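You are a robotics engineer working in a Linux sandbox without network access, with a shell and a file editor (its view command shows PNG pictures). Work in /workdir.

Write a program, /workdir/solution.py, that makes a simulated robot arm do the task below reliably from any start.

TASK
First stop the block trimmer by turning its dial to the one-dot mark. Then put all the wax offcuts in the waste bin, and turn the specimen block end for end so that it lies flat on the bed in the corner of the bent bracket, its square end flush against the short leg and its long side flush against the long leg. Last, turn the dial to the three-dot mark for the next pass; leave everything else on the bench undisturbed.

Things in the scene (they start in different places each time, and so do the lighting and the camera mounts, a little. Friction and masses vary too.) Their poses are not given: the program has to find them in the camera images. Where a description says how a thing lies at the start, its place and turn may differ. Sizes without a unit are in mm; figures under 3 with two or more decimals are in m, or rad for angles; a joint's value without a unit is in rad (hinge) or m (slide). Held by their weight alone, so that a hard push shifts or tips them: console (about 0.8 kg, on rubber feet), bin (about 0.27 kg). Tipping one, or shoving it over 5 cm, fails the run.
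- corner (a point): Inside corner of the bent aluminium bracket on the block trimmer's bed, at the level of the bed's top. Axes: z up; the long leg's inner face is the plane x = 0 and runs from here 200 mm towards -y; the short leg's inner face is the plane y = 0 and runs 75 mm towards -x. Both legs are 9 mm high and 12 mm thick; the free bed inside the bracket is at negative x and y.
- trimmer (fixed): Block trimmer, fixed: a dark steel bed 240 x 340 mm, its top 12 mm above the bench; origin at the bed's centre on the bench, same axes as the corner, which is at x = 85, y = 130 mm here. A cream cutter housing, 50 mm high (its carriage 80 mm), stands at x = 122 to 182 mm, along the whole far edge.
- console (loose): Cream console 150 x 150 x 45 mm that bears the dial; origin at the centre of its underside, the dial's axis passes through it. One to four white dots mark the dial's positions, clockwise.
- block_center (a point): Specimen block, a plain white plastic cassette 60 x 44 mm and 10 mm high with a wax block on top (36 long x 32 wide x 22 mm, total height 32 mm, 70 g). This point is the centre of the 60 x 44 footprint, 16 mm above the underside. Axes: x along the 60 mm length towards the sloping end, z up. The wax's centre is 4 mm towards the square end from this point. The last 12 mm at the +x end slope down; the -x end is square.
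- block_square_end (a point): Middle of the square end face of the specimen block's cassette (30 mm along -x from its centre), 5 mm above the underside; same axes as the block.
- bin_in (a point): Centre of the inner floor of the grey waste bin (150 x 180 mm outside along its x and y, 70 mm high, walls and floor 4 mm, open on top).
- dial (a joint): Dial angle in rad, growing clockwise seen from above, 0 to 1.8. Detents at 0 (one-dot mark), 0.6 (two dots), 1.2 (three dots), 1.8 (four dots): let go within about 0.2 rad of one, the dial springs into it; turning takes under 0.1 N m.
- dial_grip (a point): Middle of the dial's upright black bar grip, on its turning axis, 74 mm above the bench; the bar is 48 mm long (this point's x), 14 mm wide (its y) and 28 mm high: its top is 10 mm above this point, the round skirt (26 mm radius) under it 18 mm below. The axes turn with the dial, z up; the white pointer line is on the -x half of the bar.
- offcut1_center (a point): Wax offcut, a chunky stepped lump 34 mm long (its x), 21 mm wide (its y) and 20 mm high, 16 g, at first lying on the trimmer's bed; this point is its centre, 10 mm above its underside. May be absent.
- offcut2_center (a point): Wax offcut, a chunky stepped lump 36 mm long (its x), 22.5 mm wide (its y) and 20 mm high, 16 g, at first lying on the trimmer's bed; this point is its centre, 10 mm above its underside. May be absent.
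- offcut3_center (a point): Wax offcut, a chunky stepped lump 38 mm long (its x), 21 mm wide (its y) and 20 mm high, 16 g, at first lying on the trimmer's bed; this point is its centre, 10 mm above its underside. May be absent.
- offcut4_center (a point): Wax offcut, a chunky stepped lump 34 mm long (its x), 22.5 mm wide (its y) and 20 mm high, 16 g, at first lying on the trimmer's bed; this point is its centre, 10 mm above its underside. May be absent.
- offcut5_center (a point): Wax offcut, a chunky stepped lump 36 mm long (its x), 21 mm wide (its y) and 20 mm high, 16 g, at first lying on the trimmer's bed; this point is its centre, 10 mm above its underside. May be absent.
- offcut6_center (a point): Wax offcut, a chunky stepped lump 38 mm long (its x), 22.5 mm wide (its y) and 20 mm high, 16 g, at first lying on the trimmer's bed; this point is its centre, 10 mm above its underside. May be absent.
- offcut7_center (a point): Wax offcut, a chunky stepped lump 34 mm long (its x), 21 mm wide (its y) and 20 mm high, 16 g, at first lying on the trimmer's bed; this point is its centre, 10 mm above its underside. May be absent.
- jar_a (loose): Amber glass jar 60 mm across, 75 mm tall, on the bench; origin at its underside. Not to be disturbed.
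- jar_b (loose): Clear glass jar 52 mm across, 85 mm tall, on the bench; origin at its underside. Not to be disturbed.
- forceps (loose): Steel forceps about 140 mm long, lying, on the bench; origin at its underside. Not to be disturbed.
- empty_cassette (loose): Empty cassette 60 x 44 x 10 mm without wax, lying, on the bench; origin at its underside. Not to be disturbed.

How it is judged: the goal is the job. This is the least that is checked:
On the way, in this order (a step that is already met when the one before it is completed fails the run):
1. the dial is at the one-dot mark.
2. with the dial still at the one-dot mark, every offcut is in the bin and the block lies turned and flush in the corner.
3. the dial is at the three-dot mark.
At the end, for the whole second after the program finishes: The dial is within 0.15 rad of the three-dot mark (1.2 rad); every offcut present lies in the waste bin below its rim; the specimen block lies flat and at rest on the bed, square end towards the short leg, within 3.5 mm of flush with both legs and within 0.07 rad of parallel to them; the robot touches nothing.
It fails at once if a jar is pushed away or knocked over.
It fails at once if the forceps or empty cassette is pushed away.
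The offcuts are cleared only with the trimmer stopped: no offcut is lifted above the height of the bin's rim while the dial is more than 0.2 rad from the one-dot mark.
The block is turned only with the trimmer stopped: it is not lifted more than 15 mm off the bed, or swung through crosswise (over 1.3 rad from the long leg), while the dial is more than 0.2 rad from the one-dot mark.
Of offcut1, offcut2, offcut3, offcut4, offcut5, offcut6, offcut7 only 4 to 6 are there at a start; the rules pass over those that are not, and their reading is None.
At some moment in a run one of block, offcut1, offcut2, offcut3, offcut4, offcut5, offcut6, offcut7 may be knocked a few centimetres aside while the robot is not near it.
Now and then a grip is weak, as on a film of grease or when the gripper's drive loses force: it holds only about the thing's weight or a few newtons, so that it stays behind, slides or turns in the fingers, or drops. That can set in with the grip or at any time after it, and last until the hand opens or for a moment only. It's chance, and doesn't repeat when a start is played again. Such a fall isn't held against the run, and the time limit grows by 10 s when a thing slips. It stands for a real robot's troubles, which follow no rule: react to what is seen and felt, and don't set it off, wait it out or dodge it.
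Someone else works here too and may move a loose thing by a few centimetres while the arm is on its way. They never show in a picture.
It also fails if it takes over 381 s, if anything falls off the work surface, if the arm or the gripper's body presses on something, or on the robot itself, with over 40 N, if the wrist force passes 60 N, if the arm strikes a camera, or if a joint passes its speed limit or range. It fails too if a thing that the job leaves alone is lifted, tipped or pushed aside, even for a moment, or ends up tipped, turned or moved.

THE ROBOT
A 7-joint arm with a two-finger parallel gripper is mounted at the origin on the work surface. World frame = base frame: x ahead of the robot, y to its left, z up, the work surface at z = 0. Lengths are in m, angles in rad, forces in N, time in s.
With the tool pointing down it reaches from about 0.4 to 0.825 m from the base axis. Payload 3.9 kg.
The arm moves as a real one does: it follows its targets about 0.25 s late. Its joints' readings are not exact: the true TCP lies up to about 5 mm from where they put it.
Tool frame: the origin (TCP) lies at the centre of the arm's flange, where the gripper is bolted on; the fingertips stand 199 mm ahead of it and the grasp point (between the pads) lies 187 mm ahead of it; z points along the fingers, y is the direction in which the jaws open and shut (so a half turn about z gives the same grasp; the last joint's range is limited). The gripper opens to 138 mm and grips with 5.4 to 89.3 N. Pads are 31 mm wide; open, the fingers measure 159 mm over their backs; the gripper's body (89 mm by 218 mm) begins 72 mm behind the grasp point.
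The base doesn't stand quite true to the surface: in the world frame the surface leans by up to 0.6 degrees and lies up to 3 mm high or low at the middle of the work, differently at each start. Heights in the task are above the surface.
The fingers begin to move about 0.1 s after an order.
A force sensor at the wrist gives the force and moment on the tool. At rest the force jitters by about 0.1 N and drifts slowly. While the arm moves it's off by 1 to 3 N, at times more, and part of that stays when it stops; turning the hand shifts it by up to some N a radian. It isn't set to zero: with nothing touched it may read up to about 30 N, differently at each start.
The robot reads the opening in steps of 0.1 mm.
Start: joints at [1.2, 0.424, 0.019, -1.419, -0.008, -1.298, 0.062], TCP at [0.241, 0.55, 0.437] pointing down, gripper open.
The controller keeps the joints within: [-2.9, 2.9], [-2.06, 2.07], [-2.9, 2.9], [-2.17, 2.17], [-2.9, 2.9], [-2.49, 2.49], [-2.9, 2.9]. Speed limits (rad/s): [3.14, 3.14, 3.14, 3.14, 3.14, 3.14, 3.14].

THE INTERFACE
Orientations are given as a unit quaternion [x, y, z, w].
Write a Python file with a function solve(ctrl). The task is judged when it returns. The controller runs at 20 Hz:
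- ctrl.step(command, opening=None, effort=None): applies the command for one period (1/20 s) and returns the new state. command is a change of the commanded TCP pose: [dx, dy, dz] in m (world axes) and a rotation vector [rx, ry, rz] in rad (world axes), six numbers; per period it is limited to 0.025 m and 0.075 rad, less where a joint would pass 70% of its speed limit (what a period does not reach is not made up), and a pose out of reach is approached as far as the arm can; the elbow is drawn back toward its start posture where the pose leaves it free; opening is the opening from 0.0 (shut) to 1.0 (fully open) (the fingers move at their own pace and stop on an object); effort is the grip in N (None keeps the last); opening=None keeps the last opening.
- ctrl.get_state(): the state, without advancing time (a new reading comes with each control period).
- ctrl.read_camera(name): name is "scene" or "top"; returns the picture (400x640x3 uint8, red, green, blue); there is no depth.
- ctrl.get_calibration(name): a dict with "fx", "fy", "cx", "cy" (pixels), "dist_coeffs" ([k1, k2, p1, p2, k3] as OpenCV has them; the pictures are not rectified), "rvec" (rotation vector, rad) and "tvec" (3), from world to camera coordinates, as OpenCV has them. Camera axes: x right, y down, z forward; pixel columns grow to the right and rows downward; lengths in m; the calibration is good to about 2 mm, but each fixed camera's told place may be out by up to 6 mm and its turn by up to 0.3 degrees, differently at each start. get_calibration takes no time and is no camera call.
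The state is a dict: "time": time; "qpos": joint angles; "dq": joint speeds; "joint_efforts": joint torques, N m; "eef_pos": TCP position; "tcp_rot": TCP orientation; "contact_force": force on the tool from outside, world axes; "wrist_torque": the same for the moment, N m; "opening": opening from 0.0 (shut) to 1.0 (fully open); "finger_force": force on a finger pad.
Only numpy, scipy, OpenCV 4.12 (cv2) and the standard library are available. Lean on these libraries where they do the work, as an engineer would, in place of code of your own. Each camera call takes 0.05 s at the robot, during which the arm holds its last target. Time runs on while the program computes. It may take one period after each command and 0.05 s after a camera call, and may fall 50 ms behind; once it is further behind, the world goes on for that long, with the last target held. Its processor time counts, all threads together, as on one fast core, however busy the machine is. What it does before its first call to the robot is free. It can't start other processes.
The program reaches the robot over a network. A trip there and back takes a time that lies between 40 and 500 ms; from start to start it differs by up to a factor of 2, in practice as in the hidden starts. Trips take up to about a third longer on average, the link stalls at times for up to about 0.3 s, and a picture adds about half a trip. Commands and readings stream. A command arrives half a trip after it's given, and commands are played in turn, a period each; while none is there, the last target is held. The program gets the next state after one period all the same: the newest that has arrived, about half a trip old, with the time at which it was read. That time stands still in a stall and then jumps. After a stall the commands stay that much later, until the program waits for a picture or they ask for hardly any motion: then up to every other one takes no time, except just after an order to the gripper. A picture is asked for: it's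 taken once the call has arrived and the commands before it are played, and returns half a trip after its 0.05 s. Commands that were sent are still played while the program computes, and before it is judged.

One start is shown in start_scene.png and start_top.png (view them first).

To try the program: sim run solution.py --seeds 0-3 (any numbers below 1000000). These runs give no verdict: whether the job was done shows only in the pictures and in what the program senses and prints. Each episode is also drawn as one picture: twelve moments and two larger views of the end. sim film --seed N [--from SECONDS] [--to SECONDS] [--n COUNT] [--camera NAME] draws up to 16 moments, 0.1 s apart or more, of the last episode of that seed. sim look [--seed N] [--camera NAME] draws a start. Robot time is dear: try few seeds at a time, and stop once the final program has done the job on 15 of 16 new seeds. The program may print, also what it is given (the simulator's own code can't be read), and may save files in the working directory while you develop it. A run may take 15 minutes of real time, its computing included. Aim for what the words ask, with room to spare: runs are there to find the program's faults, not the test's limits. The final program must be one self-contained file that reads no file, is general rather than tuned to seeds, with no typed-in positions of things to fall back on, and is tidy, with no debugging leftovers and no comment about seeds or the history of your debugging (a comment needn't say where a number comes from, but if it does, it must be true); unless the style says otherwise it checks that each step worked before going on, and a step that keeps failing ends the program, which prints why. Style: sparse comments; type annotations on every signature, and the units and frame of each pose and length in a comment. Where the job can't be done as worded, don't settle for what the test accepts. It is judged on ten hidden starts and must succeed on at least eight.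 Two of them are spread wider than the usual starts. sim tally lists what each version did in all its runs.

View /workdir/start_scene.png

View /workdir/start_top.png

```bash
cd /workdir; ls -la; sim --help; sim run --help; sim look --help; sim film --help; nproc; python3 -c "import cv2,scipy,numpy,sys;print(cv2.__version__,scipy.__version__,numpy.__version__,sys.version)"
```

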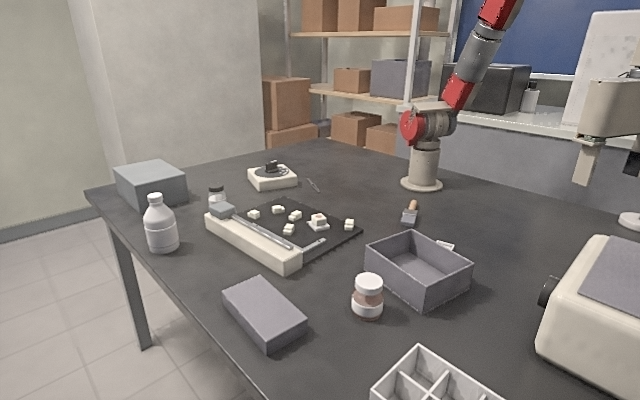

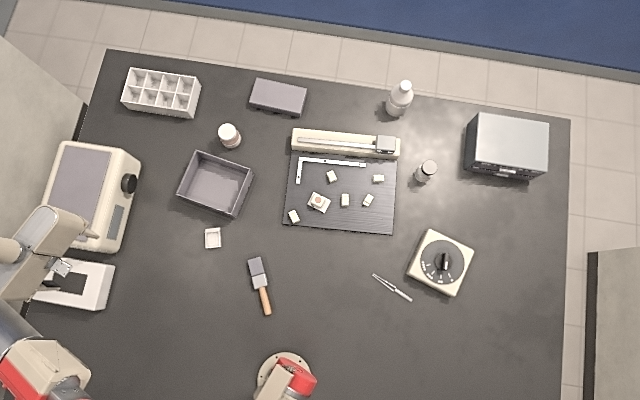

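```text
total 688
drwxr-xr-x  3 agent agent   4096 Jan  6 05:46 .
drwxr-xr-x 23 root  root    4096 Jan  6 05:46 ..
drwxr-xr-x  2 agent agent   4096 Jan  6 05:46 pics
-rw-r--r--  1 agent agent 346544 Jan  1  1970 start_scene.png
-rw-r--r--  1 agent agent 342090 Jan  1  1970 start_top.png
usage: sim [-h] {run,look,film,tally} ...

positional arguments:
  {run,look,film,tally}

options:
  -h, --help            show this help message and exit
usage: sim run [-h] [--seeds SEEDS] [--film] program

positional arguments:
  program

options:
  -h, --help     show this help message and exit
  --seeds SEEDS
  --film
usage: sim look [-h] [--seed SEED] [--camera CAMERA]

options:
  -h, --help       show this help message and exit
  --seed SEED
  --camera CAMERA
usage: sim film [-h] [--seed SEED] [--from START] [--to STOP] [--n N]
                [--camera CAMERA]

options:
  -h, --help       show this help message and exit
  --seed SEED
  --from START
  --to STOP
  --n N
  --camera CAMERA
4
4.12.0 1.16.1 2.3.5 3.13.15 (main, Aug  5 2026, 12:25:43) [GCC 15.3.0]
```

```bash
cd /workdir; mkdir -p dev data; cat > dev/snap.py <<'E'
import numpy as np, cv2, pickle, time, os
def solve(ctrl):
    s=ctrl.get_state()
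    d={'state':s}
    for c in ('top','scene'):
        d[c]=[ctrl.read_camera(c) for _ in range(3)]
        d['cal_'+c]=ctrl.get_calibration(c)
    n=len([f for f in os.listdir('/workdir/data') if f.startswith('snap')])
    k=int(abs(d['cal_top']['tvec'][0])*1e6)
    pickle.dump(d,open(f'/workdir/data/snap_{k}.pkl','wb'))
    print('KEY',k); print(s); print(d['cal_top']); print(d['cal_scene']); print(ctrl.get_state()['time'])
E
time sim run dev/snap.py --seeds 0-1; ls data pics; sim look --seed 2; sim tally
```

```text
seed 0: ran (3.87 s)
  peaks (forces smoothed over 0.04 s; joint_speed as a share of its limit): {'wrist_N': 0.73, 'joint_speed': 0.01}
  printed:
    KEY 35917
    {'time': 0.0, 'qpos': array([ 1.20263452,  0.43384286,  0.02622104, -1.41995266, -0.00316986,
           -1.29451777,  0.06478417]), 'dq': array([-0.00285067, -0.00631768, -0.00225211,  0.01560209, -0.00332783,
           -0.00615966,  0.00112977]), 'joint_efforts': array([ -0.81960607, -28.40288738,  -1.09412989,  19.58993468,
            -0.98178201,  -0.11851476,   0.06037665]), 'eef_pos': array([0.23644788, 0.55426341, 0.43086593]), 'tcp_rot': array([ 0.83575092,  0.54908439, -0.00502869, -0.0012038 ]), 'contact_force': array([  7.15203386,  13.69398292, -22.93408908]), 'wrist_torque': array([ 0.32653355, -0.42211979, -0.15261994]), 'finger_force': 0.0, 'opening': 1.0000436109899693}
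    {'fx': 390.86312974612537, 'fy': 390.86312974612537, 'cx': 316.52892390479735, 'cy': 201.49295905958715, 'dist_coeffs': array([-0.03128358,  0.        ,  0.        ,  0.        ,  0.        ]), 'rvec': array([ 2.10778171, -2.12401231,  0.20679365]), 'tvec': array([-0.0359177 ,  0.5191888 ,  1.12267971])}
    {'fx': 351.49696269861107, 'fy': 351.49696269861107, 'cx': 318.1591506267542, 'cy': 198.79678783141617, 'dist_coeffs': array([0.00343551, 0.        , 0.        , 0.        , 0.        ]), 'rvec': array([ 0.8617362 ,  2.19902266, -1.37974212]), 'tvec': array([ 0.37996651, -0.07526435,  1.34175801])}
    2.425
seed 1: ran (2.88 s)
  peaks (forces smoothed over 0.04 s; joint_speed as a share of its limit): {'wrist_N': 0.81, 'joint_speed': 0.01}
  printed:
    KEY 2859
    {'time': 0.0, 'qpos': array([ 1.20356062,  0.43371636,  0.02625145, -1.42044055, -0.00335225,
           -1.29405798,  0.05726056]), 'dq': array([-0.0217412 , -0.01269939,  0.00674568,  0.01596328,  0.01076892,
            0.00269571,  0.01010318]), 'joint_efforts': array([ -1.06011114, -27.97622405,  -1.2093548 ,  20.40647738,
            -0.89410787,  -0.06395605,   0.05892136]), 'eef_pos': array([0.23591581, 0.55440453, 0.4307578 ]), 'tcp_rot': array([ 0.83340193,  0.55264406, -0.00493562, -0.00118383]), 'contact_force': array([  2.02483202, -13.09211007,  -5.9148697 ]), 'wrist_torque': array([-0.14005043,  0.04226072, -0.16239963]), 'finger_force': 0.0, 'opening': 1.0000436109899693}
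    {'fx': 390.86312974612537, 'fy': 390.86312974612537, 'cx': 316.52892390479735, 'cy': 201.49295905958715, 'dist_coeffs': array([-0.03128358,  0.        ,  0.        ,  0.        ,  0.        ]), 'rvec': array([ 2.07053433, -2.15935639,  0.20539404]), 'tvec': array([-0.00285966,  0.51595704,  1.14389792])}
    {'fx': 351.49696269861107, 'fy': 351.49696269861107, 'cx': 318.1591506267542, 'cy': 198.79678783141617, 'dist_coeffs': array([0.00343551, 0.        , 0.        , 0.        , 0.        ]), 'rvec': array([ 0.87517655,  2.15410375, -1.3974713 ]), 'tvec': array([ 0.3667279 , -0.08092866,  1.32383307])}
    1.4667
2 run
data:
snap_2859.pkl
snap_35917.pkl

pics:
picture: /workdir/pics/look_1.png
version 1, dev/snap.py: 2 runs, on seeds 0-1; peak wrist force 1 N, highest fall 0 mm, largest shift of a thing to be left alone 0 mm
The program as it stands hasn't run.

real	0m7.356s
user	0m0.053s
sys	0m0.005s
```

View /workdir/pics/look_1.png

```bash
cd /workdir; cat > dev/v.py <<'E'
import pickle,cv2,numpy as np
d=pickle.load(open('data/snap_35917.pkl','rb'))
t=d['top'];s=d['scene']
print(np.std(t[0].astype(float)-t[1]))
for c in('top','scene'):
    R=cv2.Rodrigues(d['cal_'+c]['rvec'])[0];print(-R.T@d['cal_'+c]['tvec'],R)
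a=cv2.resize(t[0][110:310,170:490,::-1],None,fx=5,fy=5,interpolation=cv2.INTER_CUBIC)
cv2.imwrite('pics/a.png',a)
a=cv2.resize(s[0][140:340,180:500,::-1],None,fx=5,fy=5,interpolation=cv2.INTER_CUBIC)
cv2.imwrite('pics/b.png',a)
E
python3 dev/v.py
```

View /workdir/pics/a.png

View /workdir/pics/b.png

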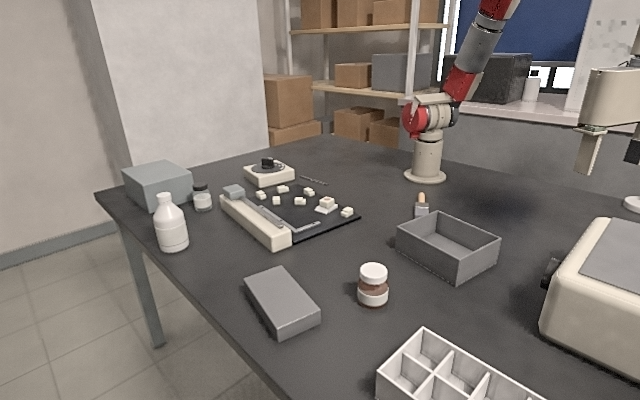

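```text
2.989782264077538
[ 0.28794563 -0.04268657  1.20271442] [[-0.00728506 -0.99996593 -0.00388265]
 [-0.98043775  0.00790642 -0.19667058]
 [ 0.19669458  0.00237394 -0.98046194]]
[1.13362337 0.64068998 0.50474571] [[-0.72817856  0.68526761  0.0128176 ]
 [ 0.28658885  0.3214162  -0.90252892]
 [-0.62259362 -0.65352883 -0.43043844]]
```

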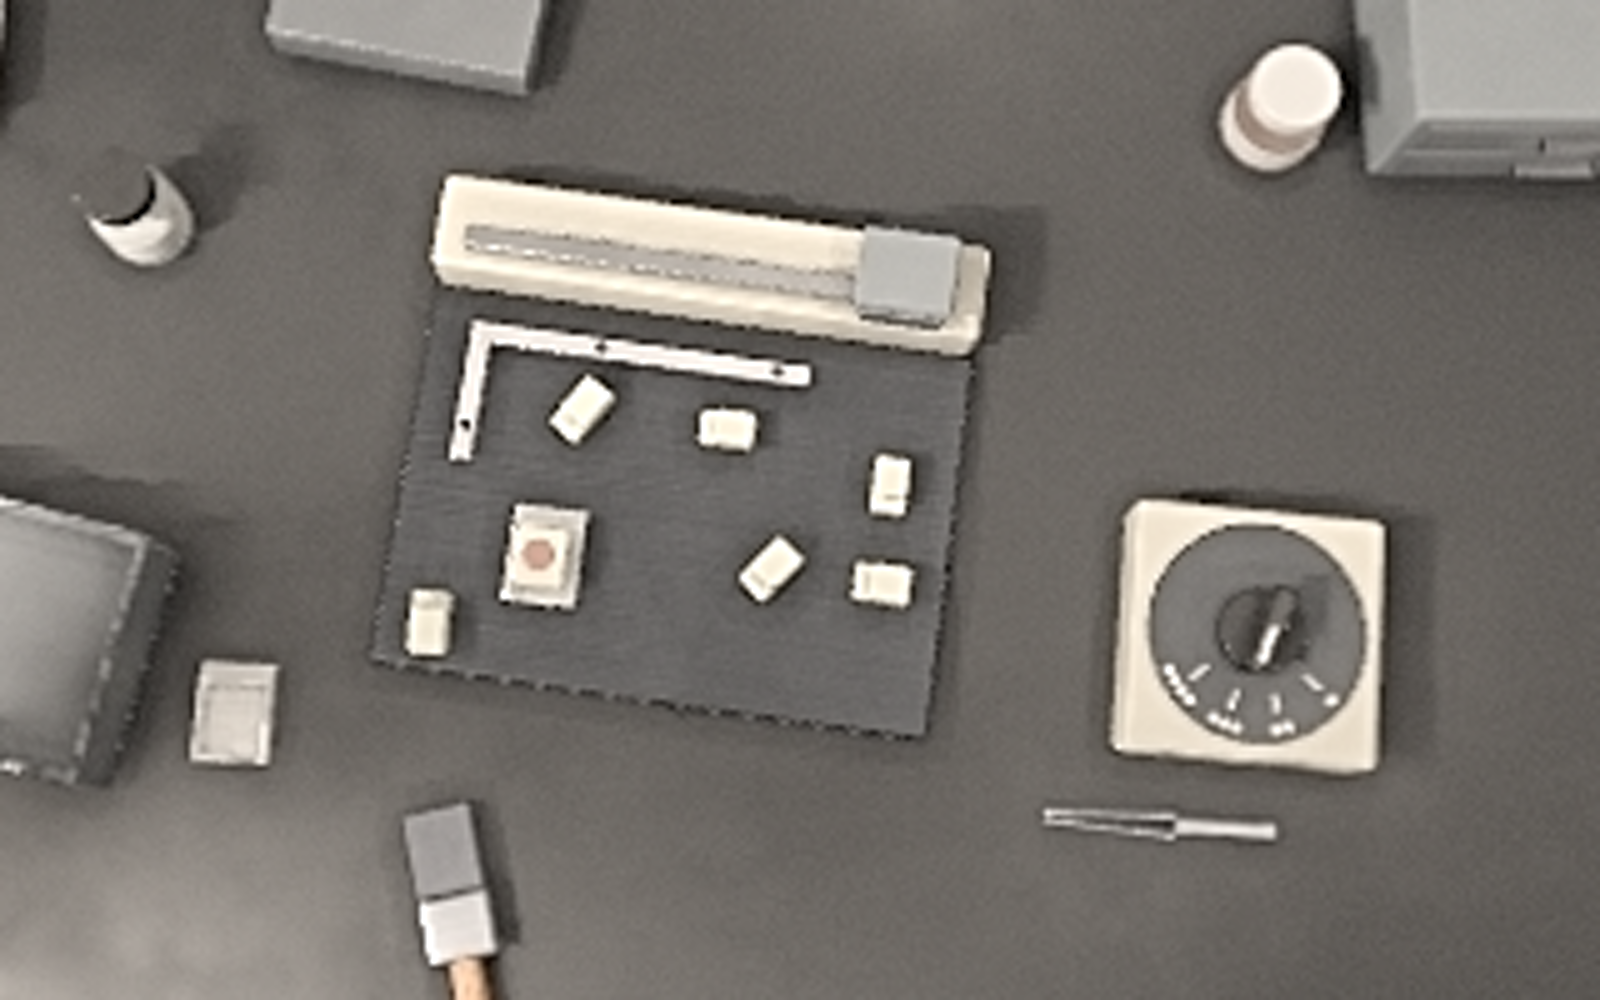

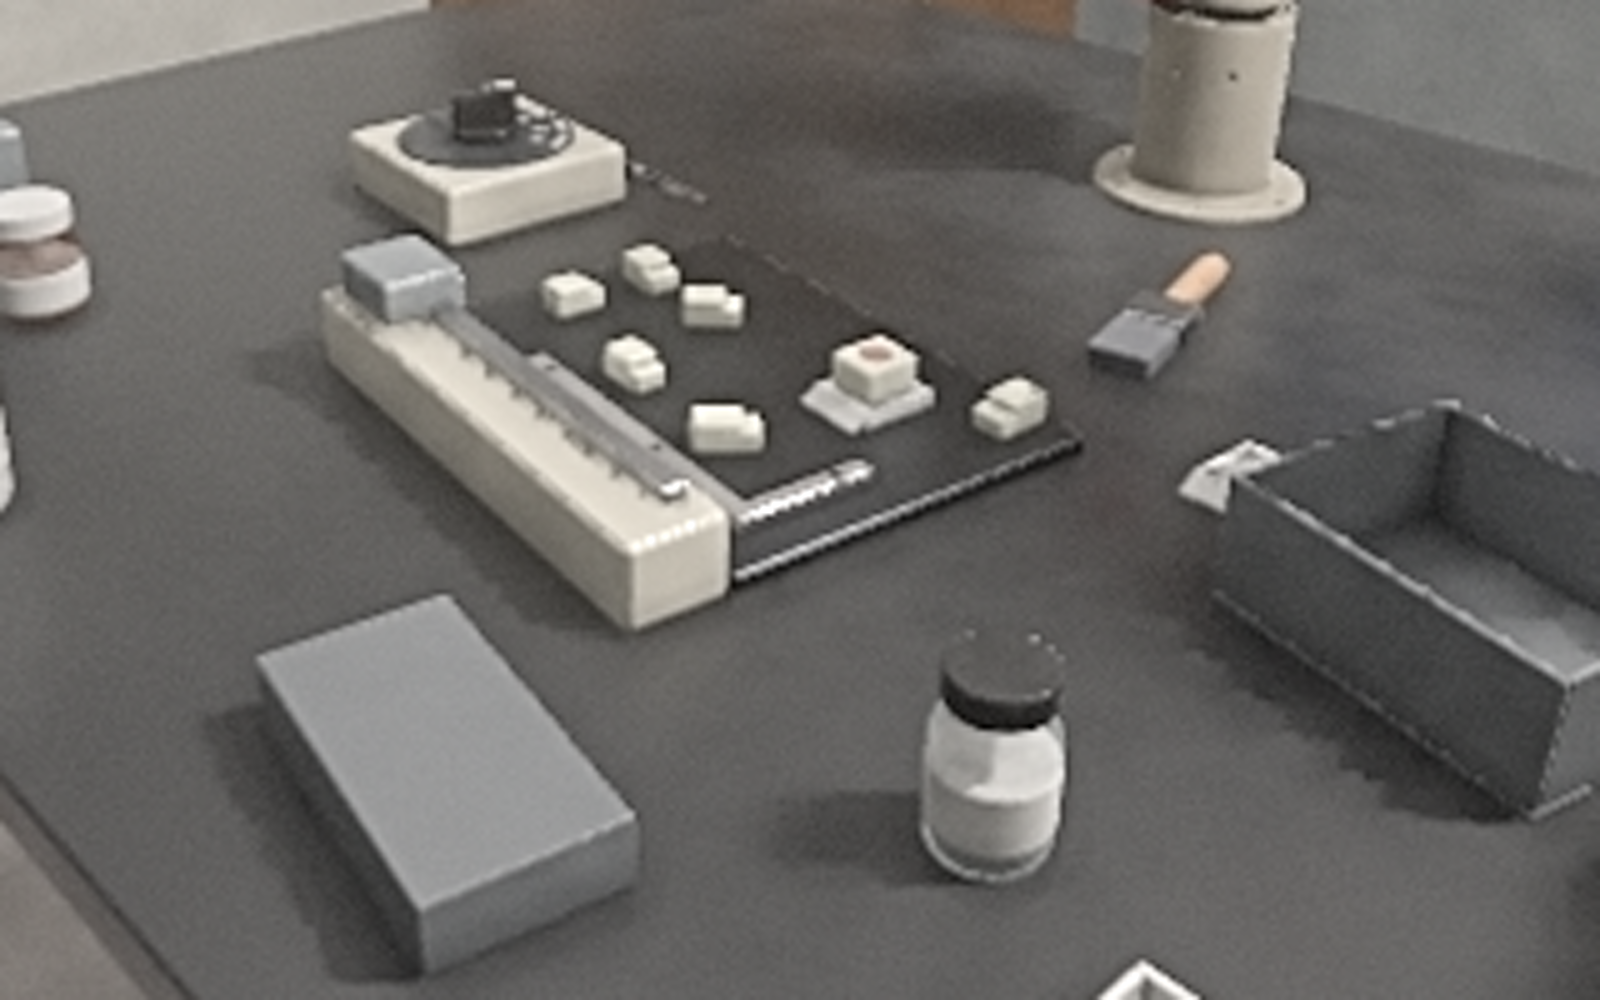

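```bash
cd /workdir; cat > dev/snap.py <<'E'
import numpy as np, cv2, pickle, time, os
def solve(ctrl):
    s=ctrl.get_state()
    d={'state':s}
    for c in ('top','scene'):
        d[c]=[ctrl.read_camera(c) for _ in range(2 if c=='top' else 1)]
        d['cal_'+c]=ctrl.get_calibration(c)
    k=int(abs(d['cal_top']['tvec'][0])*1e6)
    pickle.dump(d,open(f'/workdir/data/snap_{k}.pkl','wb'))
    print('KEY',k)
E
sim run dev/snap.py --seeds 2-29 > data/log; python3 - <<'E'
import re,os
t=open('data/log').read()
for s,k in re.findall(r'seed (\d+):.*?KEY (\d+)',t,re.S)+[('0','35917'),('1','2859')]:
    os.rename(f'data/snap_{k}.pkl',f'data/s{s}.pkl')
import pickle,cv2,numpy as np
for j in range(2):
  ims=[pickle.load(open(f'data/s{i}.pkl','rb'))['top'][0][30:370,100:560,::-1] for i in range(15*j,15*j+15)]
  ims.append(ims[0]*0)
  cv2.imwrite(f'pics/m{j}.png',np.vstack([np.hstack(ims[r*4:r*4+4]) for r in range(4)]))
E
```

View /workdir/pics/m0.png

View /workdir/pics/m1.png

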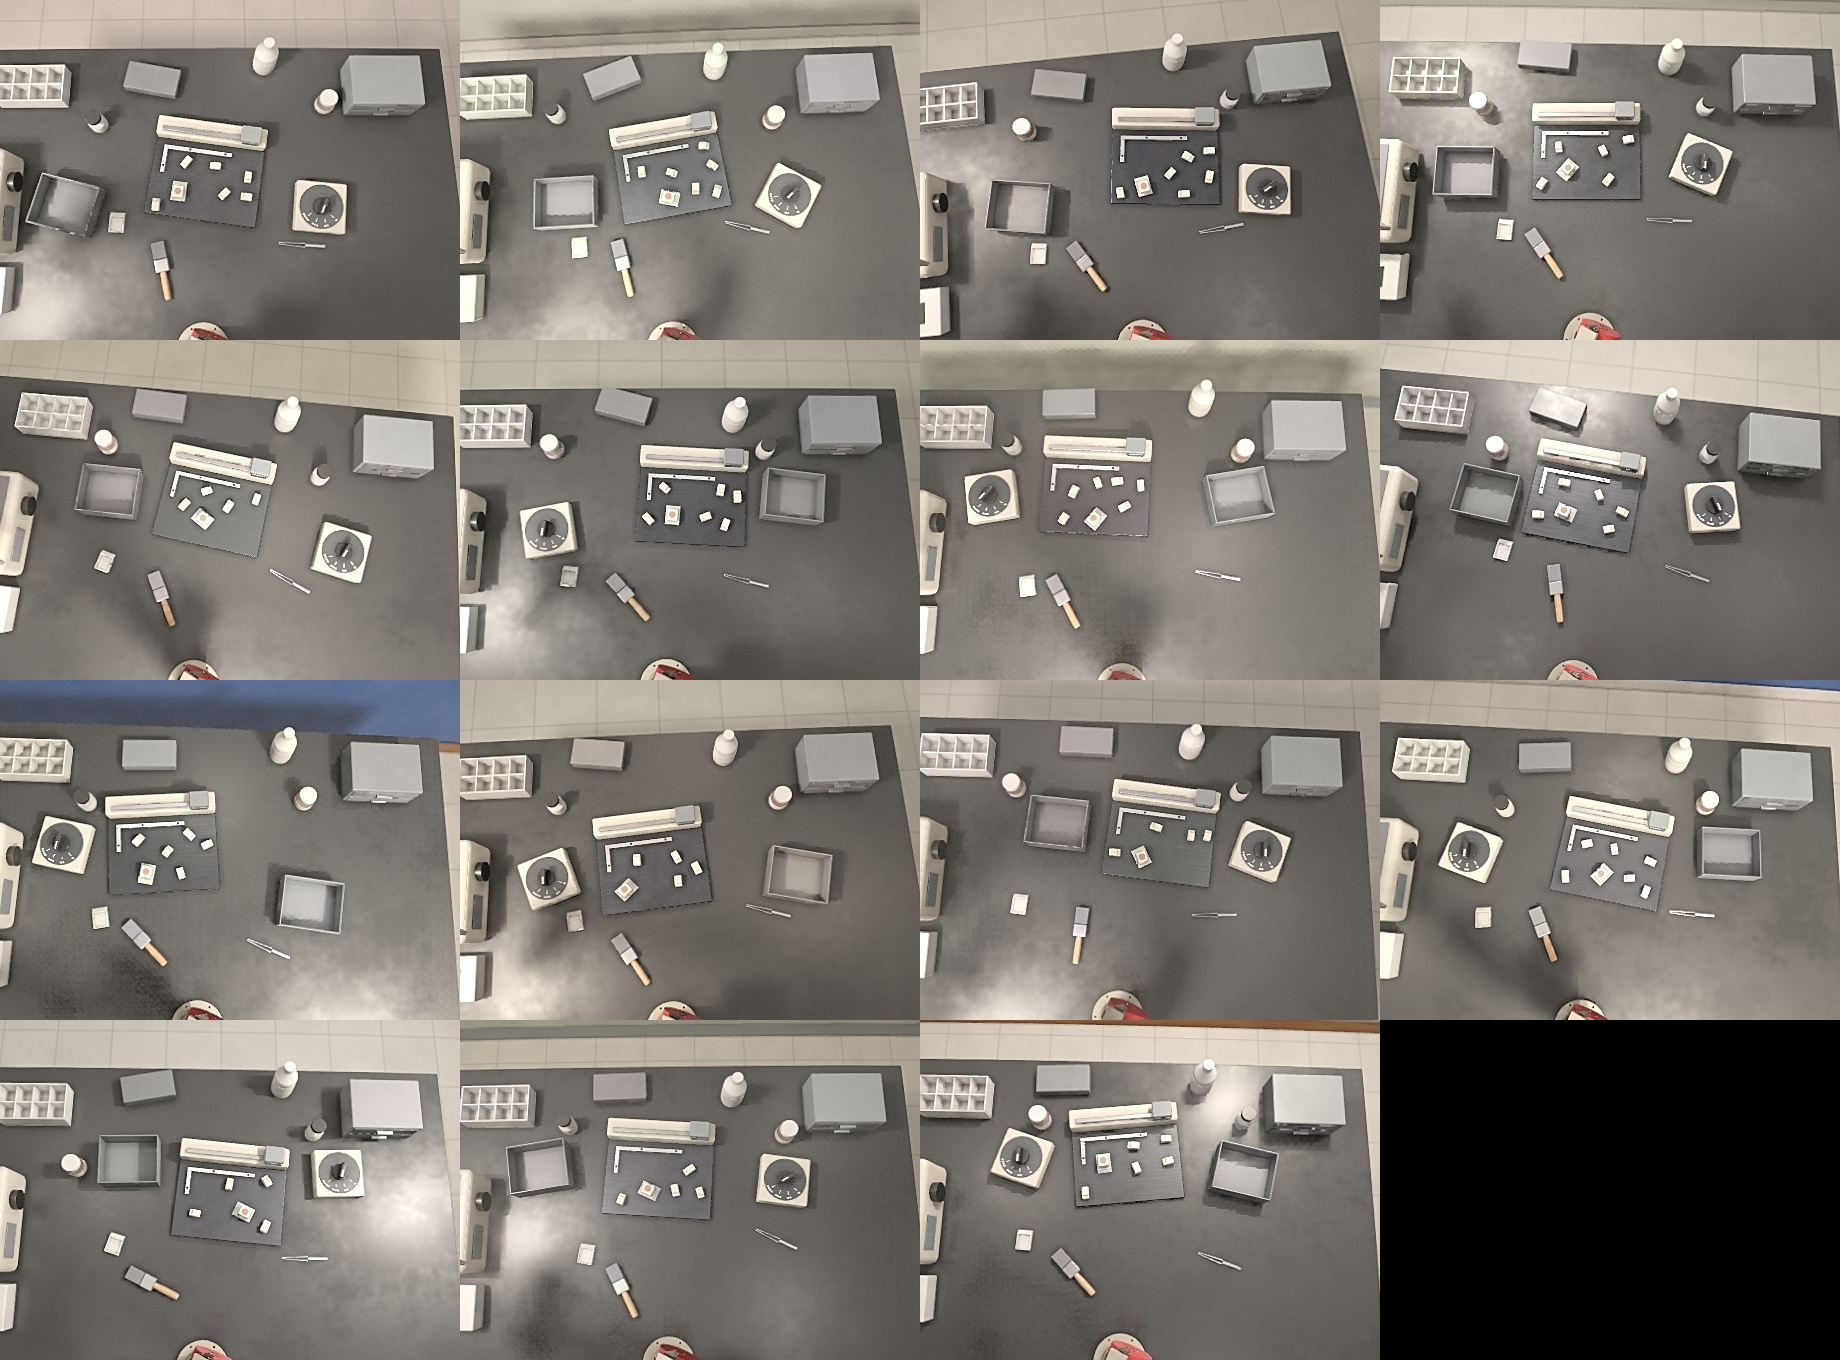

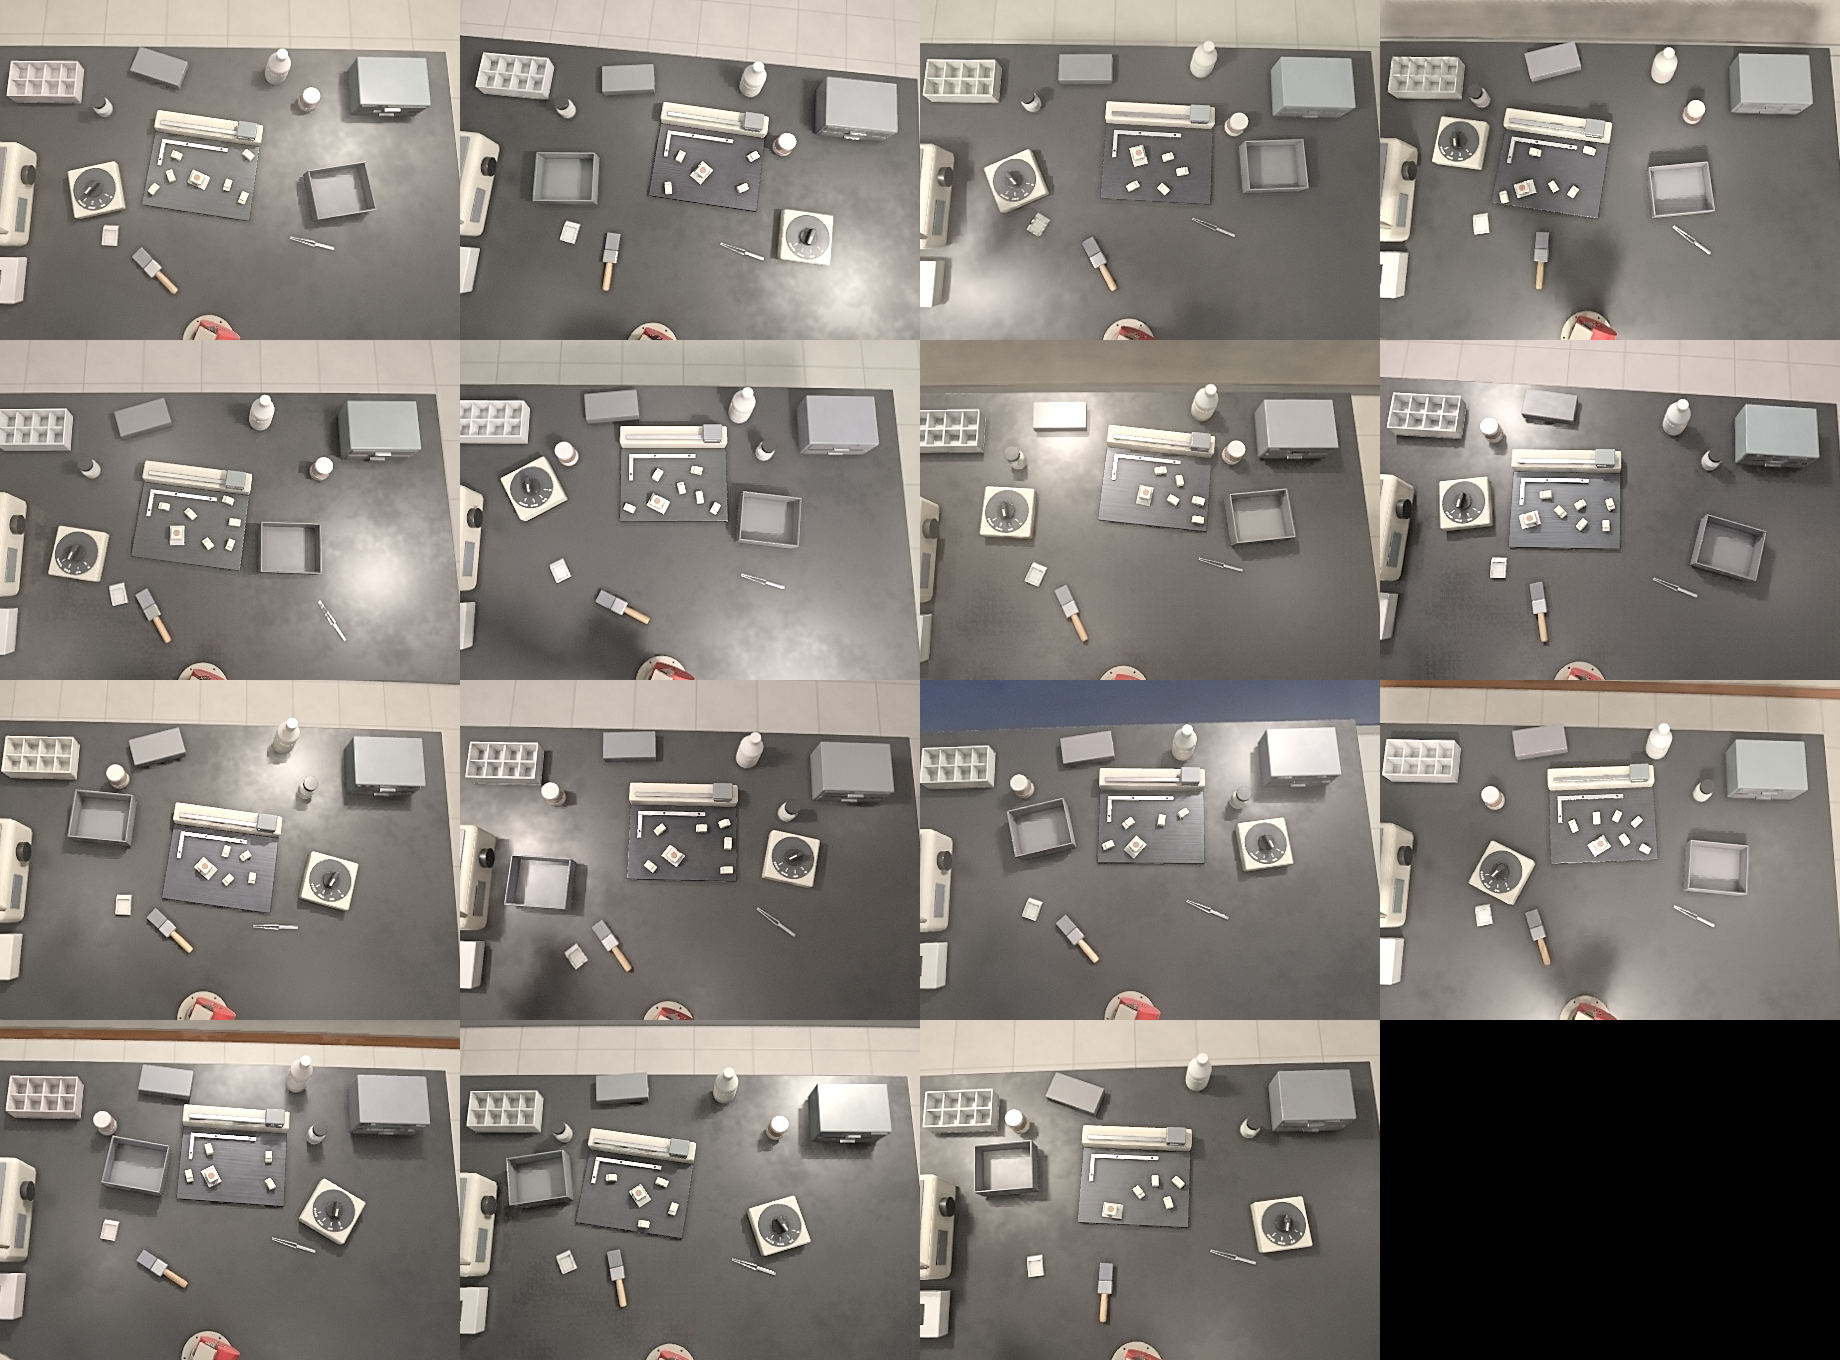

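```bash
cd /workdir; cat > dev/explore.py <<'E'
import numpy as np, cv2, pickle
from scipy.spatial.transform import Rotation as Ro
def solve(ctrl):
    log=[];pics=[]
    s=ctrl.get_state(); P=s['eef_pos'].copy(); R=Ro.from_quat(s['tcp_rot'])
    st={'P':P,'R':R}
    def step(d,o=None,e=None):
        s=ctrl.step(d,o,e); st['P']=st['P']+d[:3]; st['R']=Ro.from_rotvec(d[3:])*st['R']; log.append((st['P'].copy(),st['R'].as_quat(),s)); return s
    def hold(n,o=None):
        for _ in range(n): s=step(np.zeros(6),o)
        return s
    def go(tip,yaw,o=None,v=0.25):
        Rg=Ro.from_euler('z',yaw)*Ro.from_euler('x',np.pi)
        Pg=np.array(tip)+[0,0,0.199]
        dp=Pg-st['P']; dr=(Rg*st['R'].inv()).as_rotvec()
        n=int(max(np.linalg.norm(dp)/v,np.linalg.norm(dr)/0.9,0.3)*1.5*20)+1
        u=np.linspace(0,1,n+1);u=3*u*u-2*u**3
        for k in np.diff(u): step(np.r_[dp,dr]*k,o)
        s=hold(20)
        print(np.round(tip,3),round(yaw,2),'err',np.round((s['eef_pos']-Pg)*1e3,1),np.round((Ro.from_quat(s['tcp_rot'])*Rg.inv()).as_rotvec(),4),'q',np.round(s['qpos'],2),'F',np.round(s['contact_force'],1),round(s['opening'],3),s['time'])
    def pic():
        pics.append((ctrl.get_state(),ctrl.read_camera('top'),ctrl.read_camera('scene')))
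    pic()
    go([0.5,0.3,0.15],0.5,0.35);pic()
    go([0.58,0.0,0.12],0.0,0.35);pic()
    go([0.58,0.0,0.12],1.57,0.35);pic()
    go([0.58,0.0,0.08],-1.57,1);pic()
    go([0.52,-0.36,0.15],-1.0,0.4);pic()
    go([0.40,-0.1,0.05],0,0.0);pic()
    go([0.42,-0.1,0.012],0,0.0)
    f0=hold(10)['contact_force']
    for i in range(22):
        step(np.array([0,0,-.001,0,0,0])); s=hold(14)
        print(round(st['P'][2]-.199,4),np.round(s['eef_pos']-st['P'],4),np.round(s['contact_force']-f0,1))
        if (s['contact_force']-f0)[2]>12:break
    pic()
    go([0.42,-0.1,0.15],0,0.4)
    pickle.dump((log,pics,ctrl.get_calibration('top'),ctrl.get_calibration('scene')),open('/workdir/data/ex.pkl','wb'))
E
sim run dev/explore.py --seeds 3; python3 - <<'E'
import pickle,cv2,numpy as np
log,pics,a,b=pickle.load(open('data/ex.pkl','rb'))
ims=[np.hstack([p[1],p[2]])[:,:,::-1] for p in pics]
cv2.imwrite('pics/a.png',np.vstack(ims[1:4]));cv2.imwrite('pics/b.png',np.vstack(ims[4:7]))
E
```

View /workdir/pics/a.png

View /workdir/pics/b.png

```text
seed 3: ran (37.58 s)
  peaks (forces smoothed over 0.04 s; joint_speed as a share of its limit): {'wrist_N': 14.8, 'joint_speed': 0.26}; upsets: ['bin was moved 25 mm at 1.8 s', 'offcut7 knocked at 34.5 s']
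  printed:
    [0.5  0.3  0.15] 0.5 err [ 1.4 -0.2 -0.3] [-0.0081 -0.001  -0.0001] q [ 0.69  0.49 -0.13 -1.57  0.06 -1.09  0.04] F [ 6.2 -0.2  0.2] 0.35 3.8917
    [0.58 0.   0.12] 0.0 err [ 1.5 -0.6 -0.6] [-0.0077  0.0042  0.0004] q [ 0.17  0.52 -0.16 -1.61  0.08 -1.03 -0.02] F [ 6.7 -0.9 -0. ] 0.35 7.5333
    [0.58 0.   0.12] 1.57 err [-1.2 -0.7  1.9] [-0.0032 -0.0074  0.0007] q [-0.04  0.46  0.14 -1.67 -0.08 -1.01 -1.45] F [ 6.4 -0.1 -0.1] 0.35 12.0333
    [0.58 0.   0.08] -1.57 err [ 0.6 -1.1  0.5] [ 0.0024  0.0075 -0.0006] q [ 0.24  0.59 -0.28 -1.62  0.19 -0.96  1.46] F [ 6.3 -0.7  0.1] 1.0 19.0667
    [ 0.52 -0.36  0.15] -1.0 err [3.1 2.8 0.4] [-0.0018  0.0079  0.0081] q [-0.53  0.56 -0.02 -1.44  0.   -1.15  0.44] F [ 6.8 -0.7  0.4] 0.4 23.2167
    [ 0.4  -0.1   0.05] 0 err [ 0.  -1.   1.1] [-0.0078  0.001  -0.0002] q [-0.17  0.32  0.01 -2.15 -0.02 -0.68 -0.15] F [ 6.9 -0.8  0.3] 0.003 26.8167
    [ 0.42  -0.1    0.012] 0 err [ 0.5 -1.   0.7] [-0.0075  0.0023 -0.0004] q [-0.13  0.42 -0.03 -2.12  0.01 -0.59 -0.17] F [ 6.7 -0.4  0.2] 0.003 29.075
    0.011 [ 0.0004 -0.001   0.0006] [ 0.1 -0.4  0.2]
    0.01 [ 0.0003 -0.001   0.0005] [ 0.3 -0.2  0.3]
    0.009 [ 0.0005 -0.001   0.0006] [ 0.  -0.4 -0.1]
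    0.008 [ 0.0005 -0.001   0.001 ] [-0.5 -0.2  4.1]
    0.007 [ 0.0005 -0.0011  0.002 ] [-2.3  1.1 14.3]
    [ 0.42 -0.1   0.15] 0 err [ 0.5 -0.9  0.3] [-0.0073  0.0026  0.0001] q [-0.06  0.22 -0.12 -1.97  0.02 -0.96 -0.18] F [ 6.8 -0.3  0.2] 0.4 36.0333
seed 3 drawn, picture: /workdir/pics/film_31_3.png
1 run
```

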